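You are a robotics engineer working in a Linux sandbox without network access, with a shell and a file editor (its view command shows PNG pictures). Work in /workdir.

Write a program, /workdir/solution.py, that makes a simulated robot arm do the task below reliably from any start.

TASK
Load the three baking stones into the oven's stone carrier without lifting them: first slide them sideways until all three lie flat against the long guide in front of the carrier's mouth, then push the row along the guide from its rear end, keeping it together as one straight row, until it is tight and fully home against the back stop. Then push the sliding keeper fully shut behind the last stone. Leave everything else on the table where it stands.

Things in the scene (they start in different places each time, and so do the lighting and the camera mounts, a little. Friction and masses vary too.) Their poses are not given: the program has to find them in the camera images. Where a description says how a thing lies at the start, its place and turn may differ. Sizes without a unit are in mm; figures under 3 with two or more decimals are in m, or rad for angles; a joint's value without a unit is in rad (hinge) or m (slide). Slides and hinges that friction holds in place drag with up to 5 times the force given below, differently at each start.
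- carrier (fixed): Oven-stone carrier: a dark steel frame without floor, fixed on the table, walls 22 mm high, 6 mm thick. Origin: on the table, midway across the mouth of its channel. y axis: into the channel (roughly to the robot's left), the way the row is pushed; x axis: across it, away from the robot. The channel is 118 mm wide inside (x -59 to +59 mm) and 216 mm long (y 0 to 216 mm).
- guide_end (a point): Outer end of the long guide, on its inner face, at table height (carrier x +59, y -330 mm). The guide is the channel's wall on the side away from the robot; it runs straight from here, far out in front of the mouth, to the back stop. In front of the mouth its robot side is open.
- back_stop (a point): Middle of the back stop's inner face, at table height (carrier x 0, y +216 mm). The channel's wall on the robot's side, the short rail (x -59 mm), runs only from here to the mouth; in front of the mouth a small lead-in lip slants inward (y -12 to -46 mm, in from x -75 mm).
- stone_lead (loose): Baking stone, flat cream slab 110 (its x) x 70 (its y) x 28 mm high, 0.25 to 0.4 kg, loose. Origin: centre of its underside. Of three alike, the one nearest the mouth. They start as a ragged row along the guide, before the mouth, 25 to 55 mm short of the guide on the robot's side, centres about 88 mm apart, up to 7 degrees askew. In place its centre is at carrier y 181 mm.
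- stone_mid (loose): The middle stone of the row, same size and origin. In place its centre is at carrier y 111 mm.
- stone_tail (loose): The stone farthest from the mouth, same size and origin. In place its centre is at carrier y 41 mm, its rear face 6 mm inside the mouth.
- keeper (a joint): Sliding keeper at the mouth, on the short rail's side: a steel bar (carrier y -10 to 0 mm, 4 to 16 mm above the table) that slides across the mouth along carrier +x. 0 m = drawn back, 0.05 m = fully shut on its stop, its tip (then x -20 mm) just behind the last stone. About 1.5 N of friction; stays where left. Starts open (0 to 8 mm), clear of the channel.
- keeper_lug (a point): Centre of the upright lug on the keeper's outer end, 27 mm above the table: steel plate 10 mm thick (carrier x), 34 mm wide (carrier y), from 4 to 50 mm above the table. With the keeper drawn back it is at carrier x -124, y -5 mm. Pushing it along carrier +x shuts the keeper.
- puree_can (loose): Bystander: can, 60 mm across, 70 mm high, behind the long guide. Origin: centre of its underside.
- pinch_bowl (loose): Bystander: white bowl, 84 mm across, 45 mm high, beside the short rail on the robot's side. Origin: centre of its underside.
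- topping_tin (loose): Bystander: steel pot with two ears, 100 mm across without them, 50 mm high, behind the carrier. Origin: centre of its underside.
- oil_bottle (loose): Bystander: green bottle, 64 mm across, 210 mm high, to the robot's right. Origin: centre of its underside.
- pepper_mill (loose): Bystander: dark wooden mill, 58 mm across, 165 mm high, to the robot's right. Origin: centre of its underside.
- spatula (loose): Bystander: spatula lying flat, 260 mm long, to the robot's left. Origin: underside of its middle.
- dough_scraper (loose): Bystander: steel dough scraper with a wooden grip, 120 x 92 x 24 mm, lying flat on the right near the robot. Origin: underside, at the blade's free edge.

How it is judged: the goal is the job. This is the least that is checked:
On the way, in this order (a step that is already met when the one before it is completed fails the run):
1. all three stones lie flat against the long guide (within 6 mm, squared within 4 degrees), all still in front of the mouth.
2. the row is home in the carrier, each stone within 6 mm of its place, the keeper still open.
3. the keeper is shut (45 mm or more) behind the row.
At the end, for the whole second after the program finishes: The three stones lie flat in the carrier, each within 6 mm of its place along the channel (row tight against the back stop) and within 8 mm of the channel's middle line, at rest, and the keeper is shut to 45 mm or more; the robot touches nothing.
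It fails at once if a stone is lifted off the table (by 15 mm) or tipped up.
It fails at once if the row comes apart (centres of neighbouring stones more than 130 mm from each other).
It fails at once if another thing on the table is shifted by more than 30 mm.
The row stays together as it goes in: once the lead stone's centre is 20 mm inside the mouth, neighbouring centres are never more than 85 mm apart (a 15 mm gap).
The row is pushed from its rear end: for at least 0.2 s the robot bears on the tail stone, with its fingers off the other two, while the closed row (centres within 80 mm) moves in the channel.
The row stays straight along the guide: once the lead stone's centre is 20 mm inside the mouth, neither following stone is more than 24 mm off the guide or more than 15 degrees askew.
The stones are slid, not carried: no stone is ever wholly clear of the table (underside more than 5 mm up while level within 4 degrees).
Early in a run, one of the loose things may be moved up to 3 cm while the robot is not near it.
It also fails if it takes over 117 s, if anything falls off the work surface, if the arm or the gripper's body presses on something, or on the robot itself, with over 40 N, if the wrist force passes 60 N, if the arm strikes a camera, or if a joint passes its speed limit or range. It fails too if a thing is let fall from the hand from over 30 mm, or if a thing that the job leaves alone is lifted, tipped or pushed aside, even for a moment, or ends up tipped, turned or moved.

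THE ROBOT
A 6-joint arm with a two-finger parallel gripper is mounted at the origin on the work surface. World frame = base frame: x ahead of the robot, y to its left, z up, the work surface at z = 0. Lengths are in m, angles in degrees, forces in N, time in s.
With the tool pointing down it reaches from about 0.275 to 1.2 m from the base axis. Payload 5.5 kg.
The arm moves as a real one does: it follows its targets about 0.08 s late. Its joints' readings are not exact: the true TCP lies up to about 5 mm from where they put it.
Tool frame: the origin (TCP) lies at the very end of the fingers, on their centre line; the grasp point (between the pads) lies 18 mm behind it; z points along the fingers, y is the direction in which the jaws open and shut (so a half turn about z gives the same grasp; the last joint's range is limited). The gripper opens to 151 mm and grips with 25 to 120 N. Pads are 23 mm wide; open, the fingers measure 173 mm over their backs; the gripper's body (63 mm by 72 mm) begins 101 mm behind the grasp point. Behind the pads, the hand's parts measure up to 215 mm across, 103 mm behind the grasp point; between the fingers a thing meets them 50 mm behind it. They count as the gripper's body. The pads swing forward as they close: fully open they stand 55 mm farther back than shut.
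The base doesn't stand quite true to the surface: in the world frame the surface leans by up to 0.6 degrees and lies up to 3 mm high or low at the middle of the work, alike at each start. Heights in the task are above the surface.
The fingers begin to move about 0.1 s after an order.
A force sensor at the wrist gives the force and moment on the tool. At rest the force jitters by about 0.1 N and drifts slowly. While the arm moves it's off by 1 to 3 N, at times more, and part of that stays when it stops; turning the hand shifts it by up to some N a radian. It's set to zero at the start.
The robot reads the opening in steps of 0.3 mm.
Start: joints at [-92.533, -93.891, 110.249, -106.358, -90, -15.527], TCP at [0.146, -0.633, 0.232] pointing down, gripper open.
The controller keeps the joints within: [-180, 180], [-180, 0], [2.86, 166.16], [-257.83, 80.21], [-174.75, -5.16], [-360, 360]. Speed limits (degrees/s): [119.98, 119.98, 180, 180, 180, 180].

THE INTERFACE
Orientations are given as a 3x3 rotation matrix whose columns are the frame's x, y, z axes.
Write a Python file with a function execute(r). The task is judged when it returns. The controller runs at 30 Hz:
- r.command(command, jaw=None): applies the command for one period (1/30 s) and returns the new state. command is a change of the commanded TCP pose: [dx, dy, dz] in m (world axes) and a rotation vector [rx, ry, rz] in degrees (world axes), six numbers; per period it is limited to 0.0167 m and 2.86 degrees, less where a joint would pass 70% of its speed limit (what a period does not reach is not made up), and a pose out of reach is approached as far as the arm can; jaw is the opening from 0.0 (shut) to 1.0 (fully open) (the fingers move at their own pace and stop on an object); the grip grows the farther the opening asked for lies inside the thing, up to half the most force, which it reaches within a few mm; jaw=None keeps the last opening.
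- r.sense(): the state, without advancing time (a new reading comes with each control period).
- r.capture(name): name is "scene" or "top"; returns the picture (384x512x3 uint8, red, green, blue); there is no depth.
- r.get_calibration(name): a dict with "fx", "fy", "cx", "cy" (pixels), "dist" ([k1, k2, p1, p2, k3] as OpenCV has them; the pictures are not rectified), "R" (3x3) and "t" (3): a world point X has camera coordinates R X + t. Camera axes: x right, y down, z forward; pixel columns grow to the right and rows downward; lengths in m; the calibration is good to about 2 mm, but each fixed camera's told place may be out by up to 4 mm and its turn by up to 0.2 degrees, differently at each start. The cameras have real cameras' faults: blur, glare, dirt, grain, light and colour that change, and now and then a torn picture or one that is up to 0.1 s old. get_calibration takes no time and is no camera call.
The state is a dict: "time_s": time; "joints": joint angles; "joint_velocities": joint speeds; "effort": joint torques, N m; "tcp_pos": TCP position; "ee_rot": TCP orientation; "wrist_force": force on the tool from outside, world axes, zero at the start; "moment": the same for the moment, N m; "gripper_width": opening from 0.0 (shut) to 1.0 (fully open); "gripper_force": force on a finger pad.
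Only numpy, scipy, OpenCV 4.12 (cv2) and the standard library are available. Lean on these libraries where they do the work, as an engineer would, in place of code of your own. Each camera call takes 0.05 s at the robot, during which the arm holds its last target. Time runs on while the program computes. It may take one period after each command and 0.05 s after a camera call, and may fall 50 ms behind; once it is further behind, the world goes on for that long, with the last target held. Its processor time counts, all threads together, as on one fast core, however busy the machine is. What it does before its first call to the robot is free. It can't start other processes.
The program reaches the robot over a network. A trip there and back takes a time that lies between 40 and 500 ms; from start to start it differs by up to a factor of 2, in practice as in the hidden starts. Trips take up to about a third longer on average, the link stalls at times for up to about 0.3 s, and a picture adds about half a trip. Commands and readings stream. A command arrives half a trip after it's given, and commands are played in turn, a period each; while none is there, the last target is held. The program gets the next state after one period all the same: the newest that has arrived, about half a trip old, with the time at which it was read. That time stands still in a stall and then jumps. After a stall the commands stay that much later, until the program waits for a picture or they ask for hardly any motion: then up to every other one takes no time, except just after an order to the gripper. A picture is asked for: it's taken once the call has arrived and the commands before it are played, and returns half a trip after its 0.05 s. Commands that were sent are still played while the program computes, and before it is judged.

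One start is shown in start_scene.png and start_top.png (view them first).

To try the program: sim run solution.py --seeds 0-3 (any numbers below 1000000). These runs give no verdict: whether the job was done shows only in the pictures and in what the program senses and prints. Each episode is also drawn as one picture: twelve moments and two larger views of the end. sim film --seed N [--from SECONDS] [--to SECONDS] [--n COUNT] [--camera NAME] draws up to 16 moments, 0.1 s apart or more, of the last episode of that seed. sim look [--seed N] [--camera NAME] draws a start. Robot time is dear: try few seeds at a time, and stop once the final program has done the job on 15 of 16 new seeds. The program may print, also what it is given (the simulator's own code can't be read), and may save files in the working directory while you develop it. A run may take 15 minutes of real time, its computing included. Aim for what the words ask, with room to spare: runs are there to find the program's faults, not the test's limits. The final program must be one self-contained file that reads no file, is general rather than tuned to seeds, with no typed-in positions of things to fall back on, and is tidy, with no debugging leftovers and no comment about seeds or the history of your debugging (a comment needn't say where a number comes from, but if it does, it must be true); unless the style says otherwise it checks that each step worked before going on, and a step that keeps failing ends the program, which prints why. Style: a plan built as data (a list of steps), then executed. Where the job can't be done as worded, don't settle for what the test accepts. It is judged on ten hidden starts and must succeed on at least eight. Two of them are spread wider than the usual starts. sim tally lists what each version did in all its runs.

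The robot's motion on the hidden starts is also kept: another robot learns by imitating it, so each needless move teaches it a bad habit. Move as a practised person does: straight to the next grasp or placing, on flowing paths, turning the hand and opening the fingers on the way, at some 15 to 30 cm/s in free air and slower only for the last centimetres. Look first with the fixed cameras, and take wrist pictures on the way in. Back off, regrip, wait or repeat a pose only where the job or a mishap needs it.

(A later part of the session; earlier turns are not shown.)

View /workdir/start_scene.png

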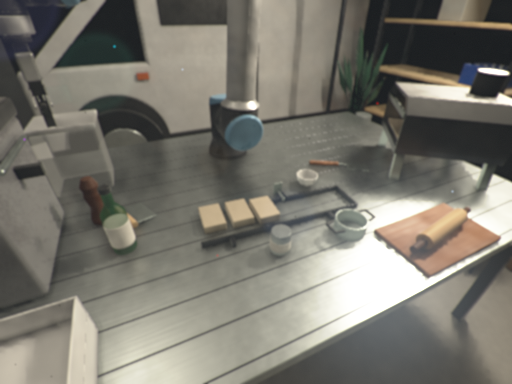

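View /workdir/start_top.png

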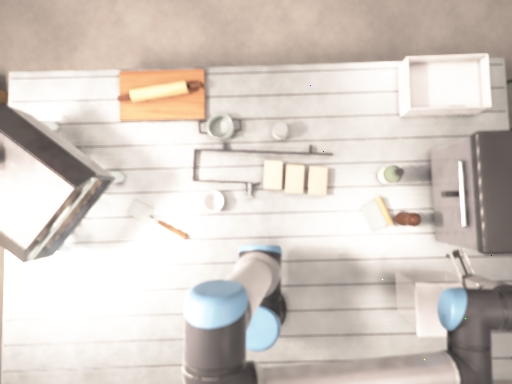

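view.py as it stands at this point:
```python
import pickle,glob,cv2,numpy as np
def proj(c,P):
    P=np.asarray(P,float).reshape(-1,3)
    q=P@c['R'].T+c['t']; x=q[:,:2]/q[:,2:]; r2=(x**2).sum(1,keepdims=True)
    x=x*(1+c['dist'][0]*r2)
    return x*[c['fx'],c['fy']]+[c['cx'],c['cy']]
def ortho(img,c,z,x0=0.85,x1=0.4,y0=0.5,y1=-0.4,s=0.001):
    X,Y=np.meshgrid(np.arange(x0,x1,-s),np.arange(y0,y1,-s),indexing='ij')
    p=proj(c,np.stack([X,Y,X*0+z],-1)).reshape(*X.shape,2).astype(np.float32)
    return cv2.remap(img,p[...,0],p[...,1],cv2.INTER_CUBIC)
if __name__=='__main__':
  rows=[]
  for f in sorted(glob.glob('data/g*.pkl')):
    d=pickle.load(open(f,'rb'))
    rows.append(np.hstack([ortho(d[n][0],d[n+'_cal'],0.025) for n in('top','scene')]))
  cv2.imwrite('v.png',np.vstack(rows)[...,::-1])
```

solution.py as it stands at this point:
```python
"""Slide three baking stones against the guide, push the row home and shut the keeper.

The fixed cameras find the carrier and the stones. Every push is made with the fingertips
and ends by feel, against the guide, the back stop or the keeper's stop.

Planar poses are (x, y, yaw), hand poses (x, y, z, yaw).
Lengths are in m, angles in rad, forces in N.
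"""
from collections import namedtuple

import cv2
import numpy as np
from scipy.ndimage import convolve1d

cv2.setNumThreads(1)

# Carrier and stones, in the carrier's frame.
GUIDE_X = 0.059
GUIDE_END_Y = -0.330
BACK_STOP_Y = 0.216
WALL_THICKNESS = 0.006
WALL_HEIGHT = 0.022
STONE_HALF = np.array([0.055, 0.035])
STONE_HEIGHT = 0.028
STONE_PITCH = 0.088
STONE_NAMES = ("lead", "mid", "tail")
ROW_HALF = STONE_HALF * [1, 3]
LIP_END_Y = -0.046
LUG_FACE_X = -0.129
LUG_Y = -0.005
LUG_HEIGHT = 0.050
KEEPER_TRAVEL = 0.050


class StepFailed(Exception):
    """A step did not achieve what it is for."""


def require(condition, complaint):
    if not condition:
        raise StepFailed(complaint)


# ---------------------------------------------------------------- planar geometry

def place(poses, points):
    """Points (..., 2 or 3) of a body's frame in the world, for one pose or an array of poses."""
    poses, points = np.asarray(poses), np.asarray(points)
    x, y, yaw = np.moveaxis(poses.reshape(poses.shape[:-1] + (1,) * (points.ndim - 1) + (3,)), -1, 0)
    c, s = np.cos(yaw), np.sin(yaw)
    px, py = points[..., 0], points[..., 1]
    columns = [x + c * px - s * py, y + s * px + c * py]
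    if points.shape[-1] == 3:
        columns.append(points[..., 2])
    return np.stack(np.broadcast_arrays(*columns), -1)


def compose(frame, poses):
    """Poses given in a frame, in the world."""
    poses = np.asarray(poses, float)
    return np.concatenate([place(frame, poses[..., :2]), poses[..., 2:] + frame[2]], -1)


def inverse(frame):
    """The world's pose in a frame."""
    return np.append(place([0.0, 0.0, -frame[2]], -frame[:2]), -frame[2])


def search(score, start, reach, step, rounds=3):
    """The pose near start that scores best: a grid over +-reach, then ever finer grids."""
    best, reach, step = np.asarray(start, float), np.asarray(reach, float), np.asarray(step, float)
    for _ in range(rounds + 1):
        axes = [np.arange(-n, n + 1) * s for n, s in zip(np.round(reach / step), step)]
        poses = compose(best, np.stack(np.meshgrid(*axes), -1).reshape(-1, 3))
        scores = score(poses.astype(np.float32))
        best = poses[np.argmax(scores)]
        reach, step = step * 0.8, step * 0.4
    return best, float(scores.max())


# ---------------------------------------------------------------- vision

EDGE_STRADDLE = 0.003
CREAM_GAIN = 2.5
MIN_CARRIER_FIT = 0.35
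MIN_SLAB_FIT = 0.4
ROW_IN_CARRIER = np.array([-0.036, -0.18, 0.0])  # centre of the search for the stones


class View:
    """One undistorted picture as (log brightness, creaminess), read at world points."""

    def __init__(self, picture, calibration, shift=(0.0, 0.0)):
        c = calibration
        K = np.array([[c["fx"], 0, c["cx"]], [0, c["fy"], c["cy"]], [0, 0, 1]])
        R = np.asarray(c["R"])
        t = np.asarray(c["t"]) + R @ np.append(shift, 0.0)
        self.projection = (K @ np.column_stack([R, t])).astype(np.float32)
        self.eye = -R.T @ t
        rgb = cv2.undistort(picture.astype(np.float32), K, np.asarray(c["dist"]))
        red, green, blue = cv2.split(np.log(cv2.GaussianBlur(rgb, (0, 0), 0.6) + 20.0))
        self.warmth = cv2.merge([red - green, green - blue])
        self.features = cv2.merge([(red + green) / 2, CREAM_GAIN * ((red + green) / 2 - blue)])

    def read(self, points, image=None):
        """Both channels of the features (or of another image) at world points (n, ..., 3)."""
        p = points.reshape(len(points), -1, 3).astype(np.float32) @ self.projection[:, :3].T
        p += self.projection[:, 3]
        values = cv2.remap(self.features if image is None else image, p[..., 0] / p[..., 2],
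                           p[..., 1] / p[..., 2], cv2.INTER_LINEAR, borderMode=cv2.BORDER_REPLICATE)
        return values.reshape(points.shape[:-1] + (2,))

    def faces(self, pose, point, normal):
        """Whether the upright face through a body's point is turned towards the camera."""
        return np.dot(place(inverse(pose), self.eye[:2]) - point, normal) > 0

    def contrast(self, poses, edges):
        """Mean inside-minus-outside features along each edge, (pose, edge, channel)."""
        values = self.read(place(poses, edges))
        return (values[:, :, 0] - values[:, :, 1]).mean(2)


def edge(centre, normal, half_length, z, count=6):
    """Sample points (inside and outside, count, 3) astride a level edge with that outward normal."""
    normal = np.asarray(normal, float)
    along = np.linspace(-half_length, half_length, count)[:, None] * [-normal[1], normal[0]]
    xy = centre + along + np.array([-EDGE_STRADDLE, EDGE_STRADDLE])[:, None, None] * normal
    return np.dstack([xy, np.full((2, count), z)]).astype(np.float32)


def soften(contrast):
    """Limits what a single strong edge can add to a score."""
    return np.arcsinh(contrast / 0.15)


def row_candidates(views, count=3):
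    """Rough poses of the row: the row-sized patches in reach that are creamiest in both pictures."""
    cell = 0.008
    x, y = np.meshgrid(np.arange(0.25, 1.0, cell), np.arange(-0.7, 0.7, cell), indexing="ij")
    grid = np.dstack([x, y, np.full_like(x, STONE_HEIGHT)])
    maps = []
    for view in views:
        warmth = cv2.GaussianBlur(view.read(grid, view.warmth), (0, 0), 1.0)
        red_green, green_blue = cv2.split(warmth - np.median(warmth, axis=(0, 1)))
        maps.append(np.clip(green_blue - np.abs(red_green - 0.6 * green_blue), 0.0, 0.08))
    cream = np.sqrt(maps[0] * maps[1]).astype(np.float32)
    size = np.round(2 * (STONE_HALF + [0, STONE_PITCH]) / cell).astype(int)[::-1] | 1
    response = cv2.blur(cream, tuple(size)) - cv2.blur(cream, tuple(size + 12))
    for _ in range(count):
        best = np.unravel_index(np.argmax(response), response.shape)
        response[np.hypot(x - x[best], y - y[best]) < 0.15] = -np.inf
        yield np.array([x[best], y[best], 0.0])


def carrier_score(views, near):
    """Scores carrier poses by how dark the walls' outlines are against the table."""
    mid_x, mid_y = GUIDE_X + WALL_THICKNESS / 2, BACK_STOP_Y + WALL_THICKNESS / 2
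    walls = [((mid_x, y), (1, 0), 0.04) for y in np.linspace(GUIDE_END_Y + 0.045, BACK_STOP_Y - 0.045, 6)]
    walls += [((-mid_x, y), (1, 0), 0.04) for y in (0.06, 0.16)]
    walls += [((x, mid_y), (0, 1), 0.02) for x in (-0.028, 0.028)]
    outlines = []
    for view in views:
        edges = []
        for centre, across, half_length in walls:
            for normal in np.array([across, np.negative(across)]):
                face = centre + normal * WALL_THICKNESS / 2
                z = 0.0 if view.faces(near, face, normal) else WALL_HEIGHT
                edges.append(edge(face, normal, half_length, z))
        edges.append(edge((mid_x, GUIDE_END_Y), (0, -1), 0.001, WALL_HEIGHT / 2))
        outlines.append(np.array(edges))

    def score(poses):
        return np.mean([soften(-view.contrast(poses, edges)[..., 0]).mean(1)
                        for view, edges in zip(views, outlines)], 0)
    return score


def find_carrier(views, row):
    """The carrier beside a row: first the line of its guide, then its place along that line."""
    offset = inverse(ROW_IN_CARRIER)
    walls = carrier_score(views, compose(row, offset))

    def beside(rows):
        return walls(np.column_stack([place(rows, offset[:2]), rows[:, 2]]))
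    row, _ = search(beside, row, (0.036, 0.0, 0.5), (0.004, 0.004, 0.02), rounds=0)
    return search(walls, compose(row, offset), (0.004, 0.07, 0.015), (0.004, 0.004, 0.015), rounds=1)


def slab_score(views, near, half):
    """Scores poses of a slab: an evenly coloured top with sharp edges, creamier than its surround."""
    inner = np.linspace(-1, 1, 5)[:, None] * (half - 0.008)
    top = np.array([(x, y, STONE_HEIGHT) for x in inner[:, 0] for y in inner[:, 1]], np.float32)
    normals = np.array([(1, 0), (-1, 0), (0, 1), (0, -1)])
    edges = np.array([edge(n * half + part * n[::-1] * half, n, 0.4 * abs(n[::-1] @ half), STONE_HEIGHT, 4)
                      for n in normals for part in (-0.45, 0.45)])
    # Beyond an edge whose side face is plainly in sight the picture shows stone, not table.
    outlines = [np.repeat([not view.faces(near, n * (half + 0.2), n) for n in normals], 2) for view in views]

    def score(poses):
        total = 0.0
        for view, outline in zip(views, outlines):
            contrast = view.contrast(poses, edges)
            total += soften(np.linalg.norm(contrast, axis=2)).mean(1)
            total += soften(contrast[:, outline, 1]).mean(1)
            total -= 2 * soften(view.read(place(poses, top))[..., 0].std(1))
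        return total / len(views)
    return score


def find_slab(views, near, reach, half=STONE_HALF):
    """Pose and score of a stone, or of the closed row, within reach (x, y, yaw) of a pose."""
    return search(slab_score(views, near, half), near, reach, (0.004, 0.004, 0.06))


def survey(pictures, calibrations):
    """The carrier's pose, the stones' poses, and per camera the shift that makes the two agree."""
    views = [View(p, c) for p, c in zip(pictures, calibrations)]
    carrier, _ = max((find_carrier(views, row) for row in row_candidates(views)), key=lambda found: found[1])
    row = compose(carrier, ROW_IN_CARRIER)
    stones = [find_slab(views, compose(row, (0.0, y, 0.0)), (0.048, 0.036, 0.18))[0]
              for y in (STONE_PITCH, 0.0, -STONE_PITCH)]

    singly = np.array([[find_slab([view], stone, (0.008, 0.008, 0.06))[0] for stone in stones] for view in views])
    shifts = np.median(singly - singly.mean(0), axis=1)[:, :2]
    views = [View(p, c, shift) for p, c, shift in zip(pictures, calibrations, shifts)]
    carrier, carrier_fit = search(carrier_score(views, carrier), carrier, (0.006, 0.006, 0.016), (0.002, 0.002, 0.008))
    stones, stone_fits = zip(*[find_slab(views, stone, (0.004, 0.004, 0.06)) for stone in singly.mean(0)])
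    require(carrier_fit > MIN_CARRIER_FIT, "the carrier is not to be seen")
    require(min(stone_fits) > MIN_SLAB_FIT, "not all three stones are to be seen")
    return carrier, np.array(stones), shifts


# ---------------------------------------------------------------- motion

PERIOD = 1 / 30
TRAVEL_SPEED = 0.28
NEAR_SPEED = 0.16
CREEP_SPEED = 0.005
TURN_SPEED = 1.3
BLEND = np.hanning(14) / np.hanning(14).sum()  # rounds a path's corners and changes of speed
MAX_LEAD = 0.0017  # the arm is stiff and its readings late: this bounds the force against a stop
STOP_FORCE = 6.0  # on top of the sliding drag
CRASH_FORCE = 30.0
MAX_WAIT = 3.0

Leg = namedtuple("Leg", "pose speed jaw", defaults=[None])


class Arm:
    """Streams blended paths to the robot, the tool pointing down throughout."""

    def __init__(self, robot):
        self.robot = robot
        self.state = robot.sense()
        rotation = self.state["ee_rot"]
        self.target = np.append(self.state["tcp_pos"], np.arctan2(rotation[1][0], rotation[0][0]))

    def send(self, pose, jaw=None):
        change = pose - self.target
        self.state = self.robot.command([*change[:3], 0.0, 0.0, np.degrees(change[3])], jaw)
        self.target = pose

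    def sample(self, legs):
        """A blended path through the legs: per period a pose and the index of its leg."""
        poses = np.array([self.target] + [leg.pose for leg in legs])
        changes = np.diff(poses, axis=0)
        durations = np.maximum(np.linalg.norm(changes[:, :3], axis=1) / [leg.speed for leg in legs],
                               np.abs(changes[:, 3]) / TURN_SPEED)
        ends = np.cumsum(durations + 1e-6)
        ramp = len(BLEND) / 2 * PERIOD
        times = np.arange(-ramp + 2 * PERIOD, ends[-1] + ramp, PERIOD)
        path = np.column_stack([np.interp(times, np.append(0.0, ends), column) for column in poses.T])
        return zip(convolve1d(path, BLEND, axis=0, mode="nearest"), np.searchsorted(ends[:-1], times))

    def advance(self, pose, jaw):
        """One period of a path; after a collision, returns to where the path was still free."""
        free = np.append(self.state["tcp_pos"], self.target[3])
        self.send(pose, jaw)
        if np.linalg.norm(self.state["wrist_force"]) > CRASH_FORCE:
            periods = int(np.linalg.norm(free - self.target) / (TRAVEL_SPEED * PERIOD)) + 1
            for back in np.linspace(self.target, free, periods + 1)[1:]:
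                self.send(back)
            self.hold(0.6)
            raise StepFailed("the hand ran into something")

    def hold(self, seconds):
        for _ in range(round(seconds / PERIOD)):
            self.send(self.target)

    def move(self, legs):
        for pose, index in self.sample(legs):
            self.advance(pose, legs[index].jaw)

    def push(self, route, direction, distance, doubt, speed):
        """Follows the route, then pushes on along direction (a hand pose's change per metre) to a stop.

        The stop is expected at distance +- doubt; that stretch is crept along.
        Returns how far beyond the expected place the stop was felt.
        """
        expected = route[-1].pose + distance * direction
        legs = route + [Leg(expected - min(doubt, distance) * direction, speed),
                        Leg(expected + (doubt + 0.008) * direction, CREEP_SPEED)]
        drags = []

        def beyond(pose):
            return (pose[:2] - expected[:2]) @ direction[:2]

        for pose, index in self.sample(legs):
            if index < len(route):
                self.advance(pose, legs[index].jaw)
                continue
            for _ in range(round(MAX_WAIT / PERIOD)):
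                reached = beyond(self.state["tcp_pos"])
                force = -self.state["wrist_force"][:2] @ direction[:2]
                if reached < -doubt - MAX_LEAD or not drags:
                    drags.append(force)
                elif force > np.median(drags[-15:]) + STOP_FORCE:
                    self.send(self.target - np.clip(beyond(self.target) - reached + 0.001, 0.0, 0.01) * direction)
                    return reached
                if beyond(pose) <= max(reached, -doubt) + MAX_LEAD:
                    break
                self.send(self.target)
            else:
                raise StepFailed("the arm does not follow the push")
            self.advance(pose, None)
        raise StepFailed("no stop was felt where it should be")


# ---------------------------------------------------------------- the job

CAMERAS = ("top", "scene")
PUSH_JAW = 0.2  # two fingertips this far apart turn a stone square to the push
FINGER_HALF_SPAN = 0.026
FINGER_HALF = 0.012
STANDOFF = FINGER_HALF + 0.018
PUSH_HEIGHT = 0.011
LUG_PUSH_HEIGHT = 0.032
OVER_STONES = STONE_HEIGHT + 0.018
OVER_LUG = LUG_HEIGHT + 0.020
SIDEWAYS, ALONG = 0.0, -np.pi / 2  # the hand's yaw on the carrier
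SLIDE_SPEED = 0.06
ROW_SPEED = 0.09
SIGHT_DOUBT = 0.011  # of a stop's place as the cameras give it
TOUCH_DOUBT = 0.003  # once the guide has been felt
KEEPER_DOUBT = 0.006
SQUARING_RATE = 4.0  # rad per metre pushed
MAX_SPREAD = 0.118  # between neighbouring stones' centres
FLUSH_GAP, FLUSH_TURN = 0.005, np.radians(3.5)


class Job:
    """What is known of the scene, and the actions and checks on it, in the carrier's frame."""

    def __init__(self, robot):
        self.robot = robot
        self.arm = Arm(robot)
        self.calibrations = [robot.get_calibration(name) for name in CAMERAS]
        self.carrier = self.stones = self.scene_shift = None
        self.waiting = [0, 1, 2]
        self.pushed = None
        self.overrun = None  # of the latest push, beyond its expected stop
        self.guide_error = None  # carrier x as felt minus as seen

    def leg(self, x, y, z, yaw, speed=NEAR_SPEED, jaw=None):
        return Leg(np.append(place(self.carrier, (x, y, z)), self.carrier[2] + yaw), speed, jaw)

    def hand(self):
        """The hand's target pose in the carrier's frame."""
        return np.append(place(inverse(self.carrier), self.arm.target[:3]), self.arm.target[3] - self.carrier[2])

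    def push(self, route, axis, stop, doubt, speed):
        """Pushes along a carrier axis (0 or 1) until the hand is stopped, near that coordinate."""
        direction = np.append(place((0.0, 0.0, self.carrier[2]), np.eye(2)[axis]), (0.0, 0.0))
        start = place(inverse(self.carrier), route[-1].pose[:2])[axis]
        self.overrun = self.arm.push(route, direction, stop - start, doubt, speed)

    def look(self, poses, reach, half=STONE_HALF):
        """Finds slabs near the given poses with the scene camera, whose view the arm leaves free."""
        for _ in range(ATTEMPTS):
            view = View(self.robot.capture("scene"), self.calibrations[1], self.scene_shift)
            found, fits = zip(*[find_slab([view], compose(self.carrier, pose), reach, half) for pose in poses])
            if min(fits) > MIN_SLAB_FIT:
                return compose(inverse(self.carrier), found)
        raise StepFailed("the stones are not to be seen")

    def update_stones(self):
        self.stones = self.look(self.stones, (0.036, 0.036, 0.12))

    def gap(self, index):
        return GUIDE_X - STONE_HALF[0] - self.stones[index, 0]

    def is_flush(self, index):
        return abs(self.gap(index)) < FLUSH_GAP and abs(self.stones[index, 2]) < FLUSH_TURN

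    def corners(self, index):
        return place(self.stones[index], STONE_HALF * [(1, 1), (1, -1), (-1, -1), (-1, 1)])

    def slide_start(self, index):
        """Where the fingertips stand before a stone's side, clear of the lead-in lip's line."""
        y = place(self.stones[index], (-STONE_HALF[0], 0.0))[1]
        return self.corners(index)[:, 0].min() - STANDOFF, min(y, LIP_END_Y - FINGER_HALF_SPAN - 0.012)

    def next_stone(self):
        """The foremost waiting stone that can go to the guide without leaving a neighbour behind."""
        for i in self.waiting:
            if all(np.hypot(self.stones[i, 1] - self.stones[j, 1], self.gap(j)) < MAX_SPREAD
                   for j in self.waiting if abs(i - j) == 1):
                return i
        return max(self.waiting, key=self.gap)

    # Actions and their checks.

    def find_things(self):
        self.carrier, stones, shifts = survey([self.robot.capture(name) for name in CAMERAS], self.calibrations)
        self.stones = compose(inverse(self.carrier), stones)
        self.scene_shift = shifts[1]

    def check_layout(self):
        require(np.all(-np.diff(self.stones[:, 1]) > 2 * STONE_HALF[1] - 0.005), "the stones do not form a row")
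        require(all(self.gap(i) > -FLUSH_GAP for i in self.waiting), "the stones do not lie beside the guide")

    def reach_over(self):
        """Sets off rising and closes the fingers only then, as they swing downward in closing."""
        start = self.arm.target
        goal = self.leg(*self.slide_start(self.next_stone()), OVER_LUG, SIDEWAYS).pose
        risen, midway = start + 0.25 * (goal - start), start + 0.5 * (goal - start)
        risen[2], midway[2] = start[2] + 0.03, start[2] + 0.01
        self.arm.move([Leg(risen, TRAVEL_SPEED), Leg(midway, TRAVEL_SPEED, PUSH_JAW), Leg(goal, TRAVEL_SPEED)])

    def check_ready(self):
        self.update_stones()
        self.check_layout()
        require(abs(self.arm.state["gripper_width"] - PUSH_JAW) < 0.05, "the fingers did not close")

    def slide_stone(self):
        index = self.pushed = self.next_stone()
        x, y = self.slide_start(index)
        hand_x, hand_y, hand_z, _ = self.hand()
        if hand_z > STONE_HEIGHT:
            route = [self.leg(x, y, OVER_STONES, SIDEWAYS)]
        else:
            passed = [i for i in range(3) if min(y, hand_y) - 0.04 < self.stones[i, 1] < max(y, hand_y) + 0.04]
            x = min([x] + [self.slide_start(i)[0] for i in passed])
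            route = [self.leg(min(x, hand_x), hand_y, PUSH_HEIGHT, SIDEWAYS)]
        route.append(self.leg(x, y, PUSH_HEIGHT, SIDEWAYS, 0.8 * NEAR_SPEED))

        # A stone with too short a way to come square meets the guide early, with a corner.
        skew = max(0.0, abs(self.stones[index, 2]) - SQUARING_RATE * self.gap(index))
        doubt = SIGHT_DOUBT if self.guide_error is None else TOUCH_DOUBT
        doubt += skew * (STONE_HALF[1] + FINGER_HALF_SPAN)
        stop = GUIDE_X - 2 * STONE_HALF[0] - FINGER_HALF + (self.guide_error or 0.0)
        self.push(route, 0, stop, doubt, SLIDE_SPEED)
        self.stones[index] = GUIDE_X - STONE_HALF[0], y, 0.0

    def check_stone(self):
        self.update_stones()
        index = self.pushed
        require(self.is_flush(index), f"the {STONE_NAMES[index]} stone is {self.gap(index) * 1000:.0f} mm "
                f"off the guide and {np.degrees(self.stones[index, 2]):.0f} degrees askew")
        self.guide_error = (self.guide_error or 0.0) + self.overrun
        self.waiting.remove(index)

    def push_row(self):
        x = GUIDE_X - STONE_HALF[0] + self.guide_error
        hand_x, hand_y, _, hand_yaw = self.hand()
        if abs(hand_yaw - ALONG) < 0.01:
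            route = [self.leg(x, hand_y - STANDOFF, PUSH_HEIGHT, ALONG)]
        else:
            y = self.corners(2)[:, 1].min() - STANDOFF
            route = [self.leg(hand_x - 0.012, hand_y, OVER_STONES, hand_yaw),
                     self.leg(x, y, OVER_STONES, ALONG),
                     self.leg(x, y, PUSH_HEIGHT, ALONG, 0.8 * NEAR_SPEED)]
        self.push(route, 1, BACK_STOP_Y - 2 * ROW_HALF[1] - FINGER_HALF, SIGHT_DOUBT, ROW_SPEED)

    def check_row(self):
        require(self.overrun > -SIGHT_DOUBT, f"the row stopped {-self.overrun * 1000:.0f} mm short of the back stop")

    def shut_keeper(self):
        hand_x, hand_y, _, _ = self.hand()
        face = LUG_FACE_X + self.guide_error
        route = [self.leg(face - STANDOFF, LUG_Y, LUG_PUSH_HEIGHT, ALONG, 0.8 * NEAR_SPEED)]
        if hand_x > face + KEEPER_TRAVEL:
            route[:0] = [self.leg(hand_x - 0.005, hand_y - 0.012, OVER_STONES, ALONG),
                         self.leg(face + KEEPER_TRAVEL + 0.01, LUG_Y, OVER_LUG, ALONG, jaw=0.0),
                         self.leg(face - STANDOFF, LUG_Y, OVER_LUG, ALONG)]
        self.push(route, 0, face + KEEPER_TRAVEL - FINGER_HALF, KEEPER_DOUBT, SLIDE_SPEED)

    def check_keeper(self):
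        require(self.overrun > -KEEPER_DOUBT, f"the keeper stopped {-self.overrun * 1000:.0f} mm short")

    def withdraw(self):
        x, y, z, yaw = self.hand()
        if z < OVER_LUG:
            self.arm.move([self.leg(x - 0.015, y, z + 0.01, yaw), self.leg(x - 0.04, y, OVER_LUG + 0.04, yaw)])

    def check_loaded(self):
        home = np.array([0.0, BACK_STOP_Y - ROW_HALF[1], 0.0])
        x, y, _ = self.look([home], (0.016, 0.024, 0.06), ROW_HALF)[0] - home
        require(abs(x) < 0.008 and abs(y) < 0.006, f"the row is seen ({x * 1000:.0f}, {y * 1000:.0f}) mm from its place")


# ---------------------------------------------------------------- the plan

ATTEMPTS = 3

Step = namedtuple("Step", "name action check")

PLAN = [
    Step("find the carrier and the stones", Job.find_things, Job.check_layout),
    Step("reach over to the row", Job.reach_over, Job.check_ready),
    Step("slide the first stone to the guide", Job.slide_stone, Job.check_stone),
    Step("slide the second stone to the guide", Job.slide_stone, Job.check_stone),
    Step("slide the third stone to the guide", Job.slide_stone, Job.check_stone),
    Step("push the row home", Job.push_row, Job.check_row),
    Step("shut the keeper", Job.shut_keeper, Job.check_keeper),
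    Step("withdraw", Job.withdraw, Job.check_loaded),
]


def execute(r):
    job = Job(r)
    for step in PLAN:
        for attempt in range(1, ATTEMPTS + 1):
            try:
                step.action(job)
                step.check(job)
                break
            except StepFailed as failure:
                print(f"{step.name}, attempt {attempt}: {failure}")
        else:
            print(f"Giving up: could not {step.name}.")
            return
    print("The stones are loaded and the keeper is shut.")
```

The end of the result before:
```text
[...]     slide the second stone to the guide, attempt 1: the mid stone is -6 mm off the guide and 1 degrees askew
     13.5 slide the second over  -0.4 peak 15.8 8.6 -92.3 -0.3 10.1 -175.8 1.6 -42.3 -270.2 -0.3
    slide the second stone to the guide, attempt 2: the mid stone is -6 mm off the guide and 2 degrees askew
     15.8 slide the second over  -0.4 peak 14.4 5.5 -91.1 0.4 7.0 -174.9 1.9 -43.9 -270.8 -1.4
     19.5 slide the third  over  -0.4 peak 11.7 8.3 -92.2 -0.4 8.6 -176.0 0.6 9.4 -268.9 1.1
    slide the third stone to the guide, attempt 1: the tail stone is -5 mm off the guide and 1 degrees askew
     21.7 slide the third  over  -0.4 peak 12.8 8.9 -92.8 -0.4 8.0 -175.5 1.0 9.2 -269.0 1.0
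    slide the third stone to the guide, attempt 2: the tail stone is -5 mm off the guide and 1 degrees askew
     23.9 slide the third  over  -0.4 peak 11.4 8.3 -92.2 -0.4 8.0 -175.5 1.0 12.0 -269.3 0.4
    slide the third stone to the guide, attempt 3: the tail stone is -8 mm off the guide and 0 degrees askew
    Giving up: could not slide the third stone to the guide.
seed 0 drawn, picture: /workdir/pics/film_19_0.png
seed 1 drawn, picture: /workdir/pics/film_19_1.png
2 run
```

```bash
cd /workdir; cat > tv3.py <<'E'
from solution import *
from view import ortho
import pickle,sys
np.set_printoptions(precision=1,suppress=True,linewidth=200)
rows=[]
for f in sys.argv[1:]:
  D=pickle.load(open(f,'rb')); car,sh=D['job']
  P=[p for n,p in D['pics'] if n=='scene']
  g=lambda p:cv2.cvtColor(p,cv2.COLOR_RGB2GRAY).astype(np.float32)
  for p in P:
    out=[]
    for box in [np.s_[270:380,0:130],np.s_[190:290,380:510],np.s_[20:150,380:510],np.s_[240:380,150:350]]:
        a,b=g(P[0])[box],g(p)[box]
        out.append(cv2.phaseCorrelate(a,b,cv2.createHanningWindow(a.shape[::-1],cv2.CV_32F))[0])
    print(np.array(out).ravel())
    rows.append(ortho(p,D['cal']['scene'],.028,.75,.42,.35,-.35,.0014))
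while len(rows)%3: rows.append(rows[0]*0)
cv2.imwrite('v.png',np.vstack([np.hstack(rows[i:i+3]) for i in range(0,len(rows),3)])[...,::-1])
E
python3 tv3.py data/r_89743.pkl data/r_100989.pkl
```

View /workdir/v.png

View /workdir/pics/film_19_0.png

```text
[ 0.5 -0.   0.5 -0.   0.5  0.5 -0.   0. ]
[ 0.6  0.   0.5 -0.1  0.4  0.5 -0.   0. ]
[ 0.4 -0.   0.6 -0.   0.7  0.4  0.   0. ]
[ 0.6  0.1  0.6 -0.1  0.6  0.5  0.   0. ]
[ 0.6  0.1  0.5 -0.1  0.5  0.5 -0.   0. ]
[ 0.5  0.   0.5 -0.1  0.5  0.5  0.   0. ]
[ 0.5  0.   0.5  0.   0.5  0.5 -0.  -0. ]
[ 0.5  0.1  0.4 -0.   0.5  0.5 -0.   0. ]
[ 0.7 -0.1  0.2  0.2  0.5  0.5  0.2  0.1]
[0.5 0.  0.4 0.  0.5 0.5 0.  0. ]
[ 0.5  0.   0.5 -0.   0.5  0.5  0.  -0. ]
[ 0.6 -0.1  0.2  0.2  0.5  0.4  0.2  0.1]
[ 0.5  0.   0.6 -0.1  0.5  0.6 -0.1 -0. ]
[ 0.5 -0.   0.5  0.   0.5  0.5  0.1  0. ]
[ 0.5  0.   0.5 -0.1  0.6  0.5  0.   0. ]
```

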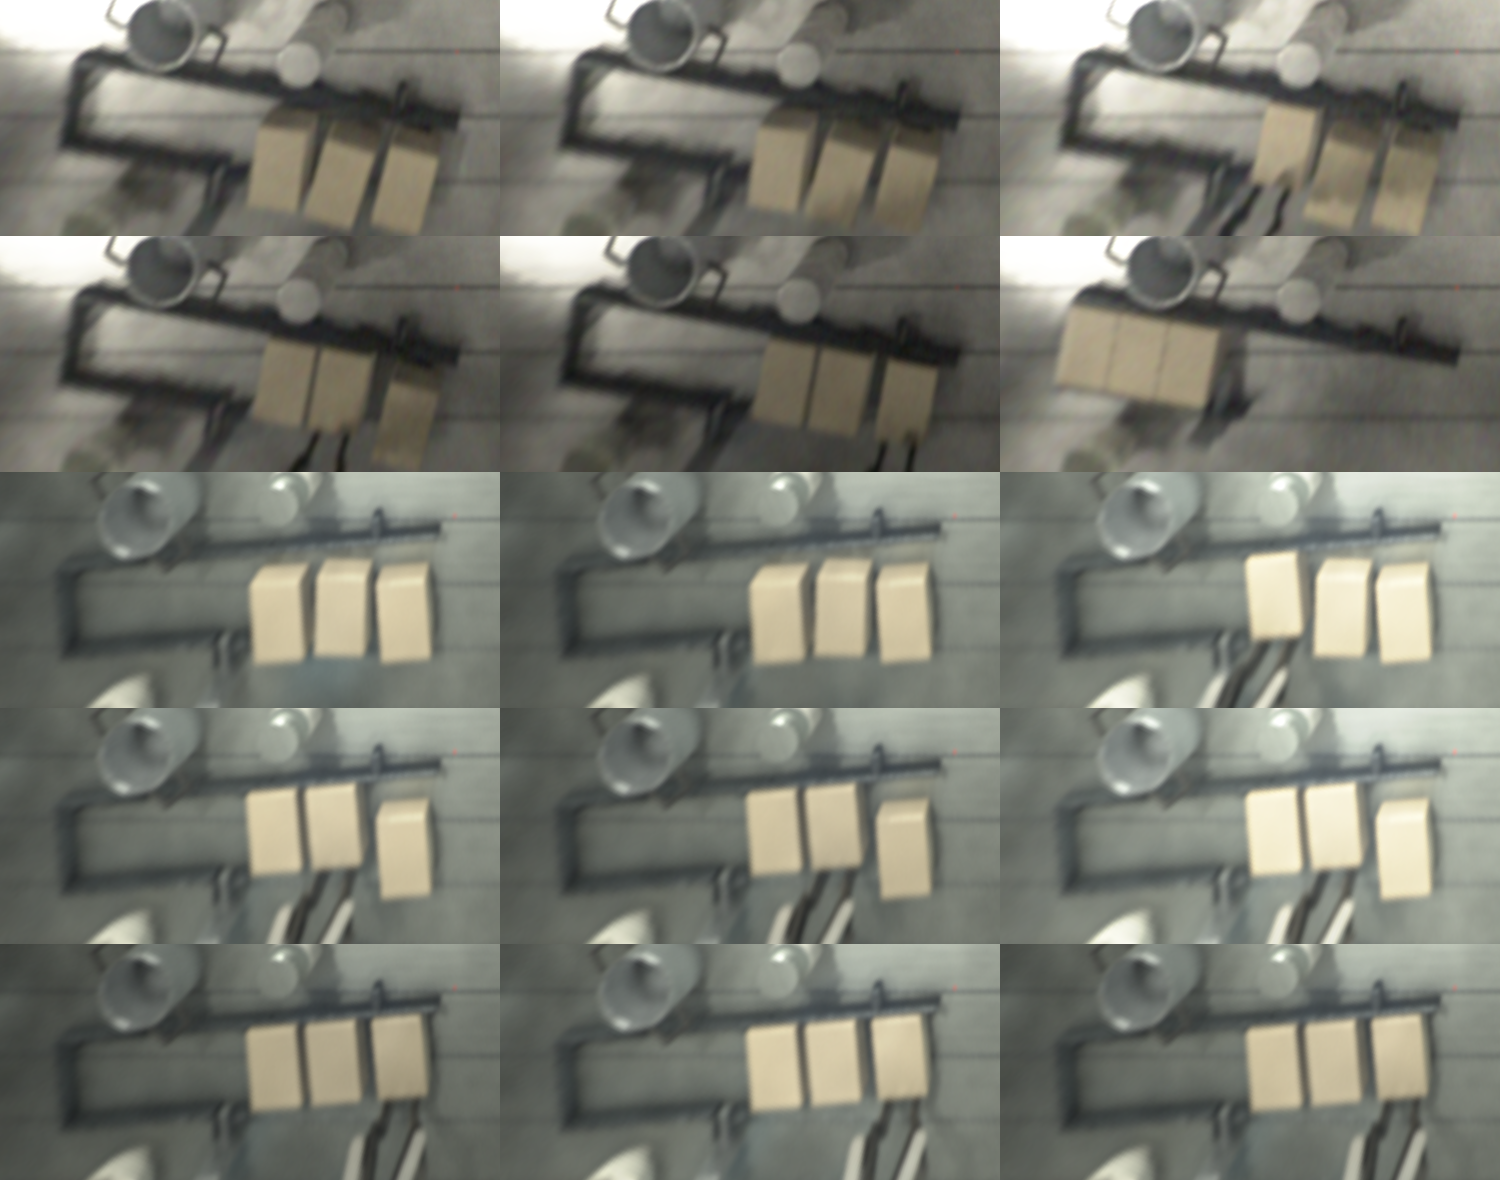

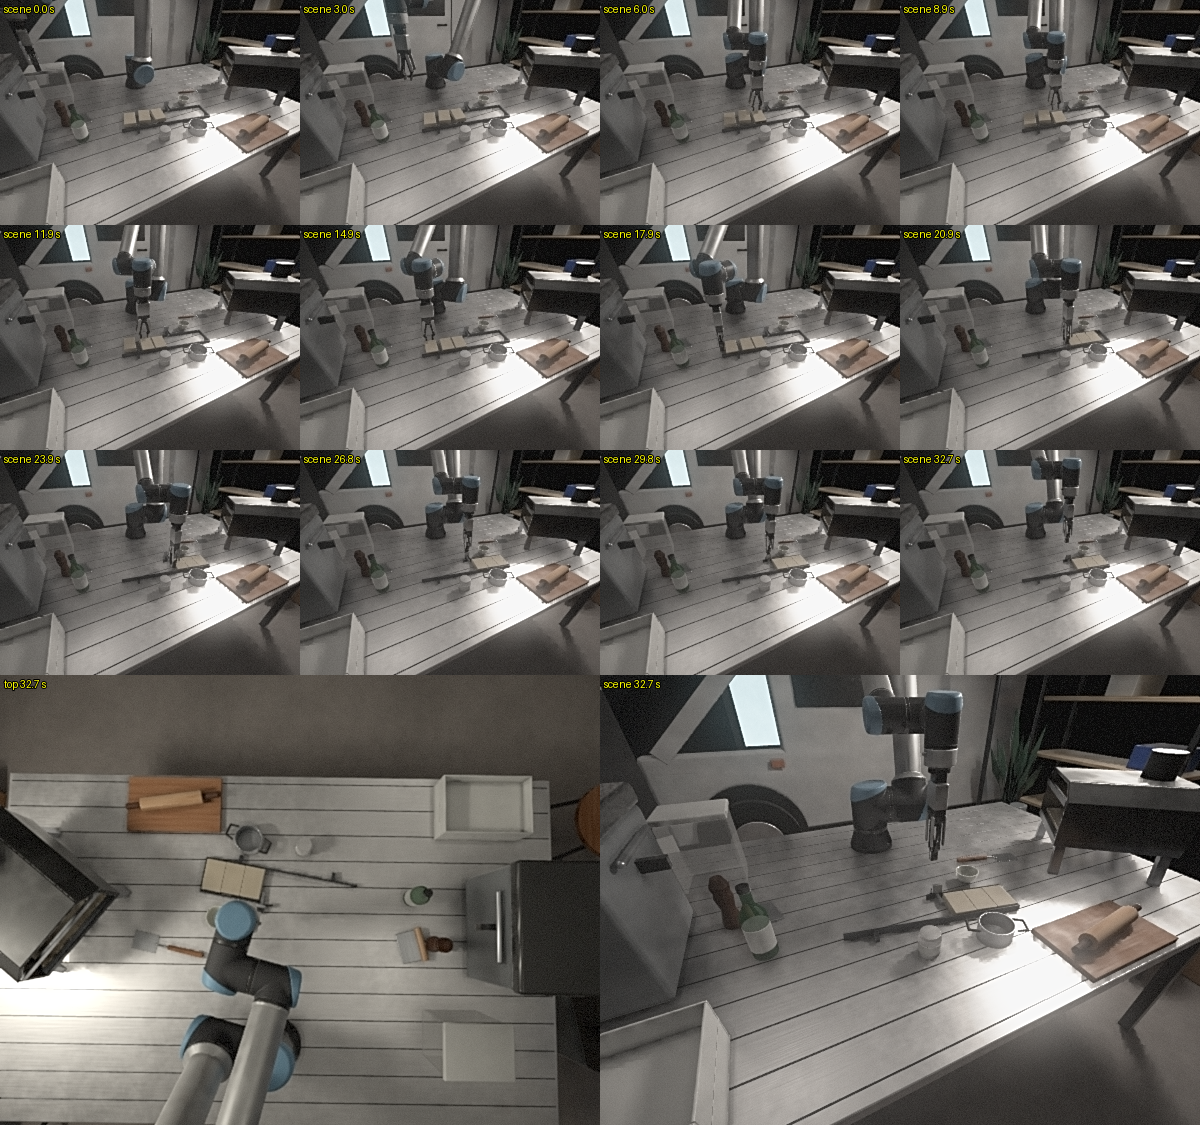

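```bash
cd /workdir; cat > tl.py <<'E'
import pickle,sys,numpy as np,cv2
ims=[]
for f in sys.argv[1:]:
    D=pickle.load(open(f,'rb'));L=np.array(D['log']);im=np.full((330,1900,3),255,np.uint8)
    t=np.arange(len(L))*1.9
    def pl(y,c): cv2.polylines(im,[np.column_stack([t,y]).astype(np.int32)],False,c,1,cv2.LINE_AA)
    for k in range(-30,31,10): cv2.line(im,(0,120-4*k),(1900,120-4*k),(220,220,220))
    for j,c in zip((10,11,12),((0,0,255),(0,160,0),(255,0,0))): pl(120-4*L[:,j],c)
    pl(325-np.linalg.norm(L[:,1:4],axis=1)*30*400,(0,0,0)); pl(325-L[:,9]*400,(200,0,200))
    ims.append(im)
cv2.imwrite('v.png',np.vstack(ims))
E
python3 tl.py data/r_89743.pkl data/r_100989.pkl
cat > tv4.py <<'E'
import pickle,glob,numpy as np
np.set_printoptions(precision=1,suppress=True,linewidth=220)
src=open('solution.py').read()
def variant(w,u):
    s=src.replace("total += soften(np.linalg.norm(contrast, axis=2)).mean(1)","total += np.average(soften(np.linalg.norm(contrast, axis=2)),1,np.where(outline,1,%g))"%w)
    s=s.replace("total -= 2 * soften(view.read(place(poses, top))[..., 0].std(1))",u)
    g={};exec(s,g);return g
for w in (1,.3):
 for u in ("total -= 2 * soften(view.read(place(poses, top))[..., 0].std(1))","total -= .5 * soften(view.read(place(poses, top))[..., 0].std(1))","total += soften(view.read(place(poses, top))[..., 1].mean(1))","pass"):
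  g=variant(w,u);print(w,u)
  for f in ['data/r_89743.pkl','data/r_100989.pkl']:
    D=pickle.load(open(f,'rb'));P=D['pics'];cal=[D['cal'][n] for n in('top','scene')]
    car,st,sh=g['survey']([P[0][1],P[1][1]],cal);out=[]
    loc=g['compose'](g['inverse'](car),st);out.append(loc[:,0]*1e3)
    for k,(n,p) in enumerate(P[2:6]):
        v=g['View'](p,cal[1],sh[1])
        if k: loc[min(k,3 if '897' in f else 2)-1,[0,2]]=.004,0
        loc=g['compose'](g['inverse'](car),[g['find_slab']([v],g['compose'](car,s),(.036,.036,.12))[0] for s in loc]);out.append(loc[:,0]*1e3)
    print('  ',*out)
E
python3 tv4.py
```

View /workdir/v.png

```text
1 total -= 2 * soften(view.read(place(poses, top))[..., 0].std(1))
   [-29.8 -35.4 -27. ] [-30.1 -31.8 -23.9] [  5.6 -40.8 -31.3] [  2.6   6.  -25.7] [3.5 3.6 7.3]
   [-27.7 -27.7 -42.3] [-29.6 -27.7 -42.5] [  7.9 -27.9 -43.9] [  8.6  10.  -42. ] [  8.6  10.  -42.3]
1 total -= .5 * soften(view.read(place(poses, top))[..., 0].std(1))
   [-29.4 -35.1 -26.9] [-30.4 -32.2 -23.9] [  4.5 -37.9 -29.4] [  3.3   5.7 -26.3] [3.3 4.6 6.5]
   [-29.3 -28.9 -43.9] [-31.1 -30.  -44.5] [  5.2 -30.7 -45.3] [  7.5   7.5 -44.9] [  7.5   6.6 -44.6]
1 total += soften(view.read(place(poses, top))[..., 1].mean(1))
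   [-29.5 -35.2 -27.2] [-29.  -32.2 -23.1] [  4.  -35.6 -28.3] [  4.6   4.8 -25.6] [4.3 5.6 6.9]
   [-30.5 -29.4 -44.5] [-30.8 -29.8 -44.3] [  5.5 -31.3 -46.7] [  7.9   7.  -45.5] [  7.9   6.1 -45.5]
1 pass
   [-29.3 -34.9 -27.3] [-29.3 -32.2 -22.8] [  4.  -36.  -28.1] [  4.7   5.3 -25.8] [4.7 5.8 7. ]
   [-30.2 -29.3 -44.9] [-30.9 -29.8 -44.9] [  5.4 -31.5 -46.5] [  7.4   6.4 -46.7] [  7.4   6.  -46.2]
0.3 total -= 2 * soften(view.read(place(poses, top))[..., 0].std(1))
   [-29.8 -35.6 -26.9] [-31.  -31.5 -23.8] [  4.  -42.1 -31.2] [  2.4   5.9 -25.7] [2.8 3.2 6.9]
   [-27.9 -27.7 -42.3] [-29.2 -27.7 -42.5] [  7.3 -28.8 -43.7] [  7.3   7.7 -42.7] [  7.8   7.4 -42.7]
0.3 total -= .5 * soften(view.read(place(poses, top))[..., 0].std(1))
   [-29.7 -35.5 -27.9] [-29.9 -31.2 -22.4] [  3.6 -37.9 -28.7] [  3.7   5.1 -26.6] [4.  4.9 7.4]
   [-29.1 -28.6 -43.7] [-29.9 -29.1 -43.9] [  5.3 -30.1 -43.9] [  6.9   5.4 -43.9] [  6.9   5.3 -43.9]
0.3 total += soften(view.read(place(poses, top))[..., 1].mean(1))
   [-29.5 -35.5 -27.5] [-29.5 -31.6 -23.4] [  3.4 -37.4 -27.8] [  4.4   4.5 -27. ] [2.6 4.8 6.4]
   [-29.8 -29.3 -43.8] [-30.9 -29.3 -43.8] [  3.  -31.3 -45.7] [  6.3   5.1 -44.2] [  6.3   4.6 -43.9]
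0.3 pass
   [-29.2 -35.4 -27.5] [-29.5 -31.4 -22.3] [  4.2 -36.2 -27.5] [  4.5   5.1 -25.8] [3.5 5.4 7.4]
   [-30.2 -29.4 -45.1] [-30.3 -28.8 -43.6] [  4.7 -30.5 -45.1] [  6.7   5.2 -43.9] [  6.7   5.  -43.9]
```

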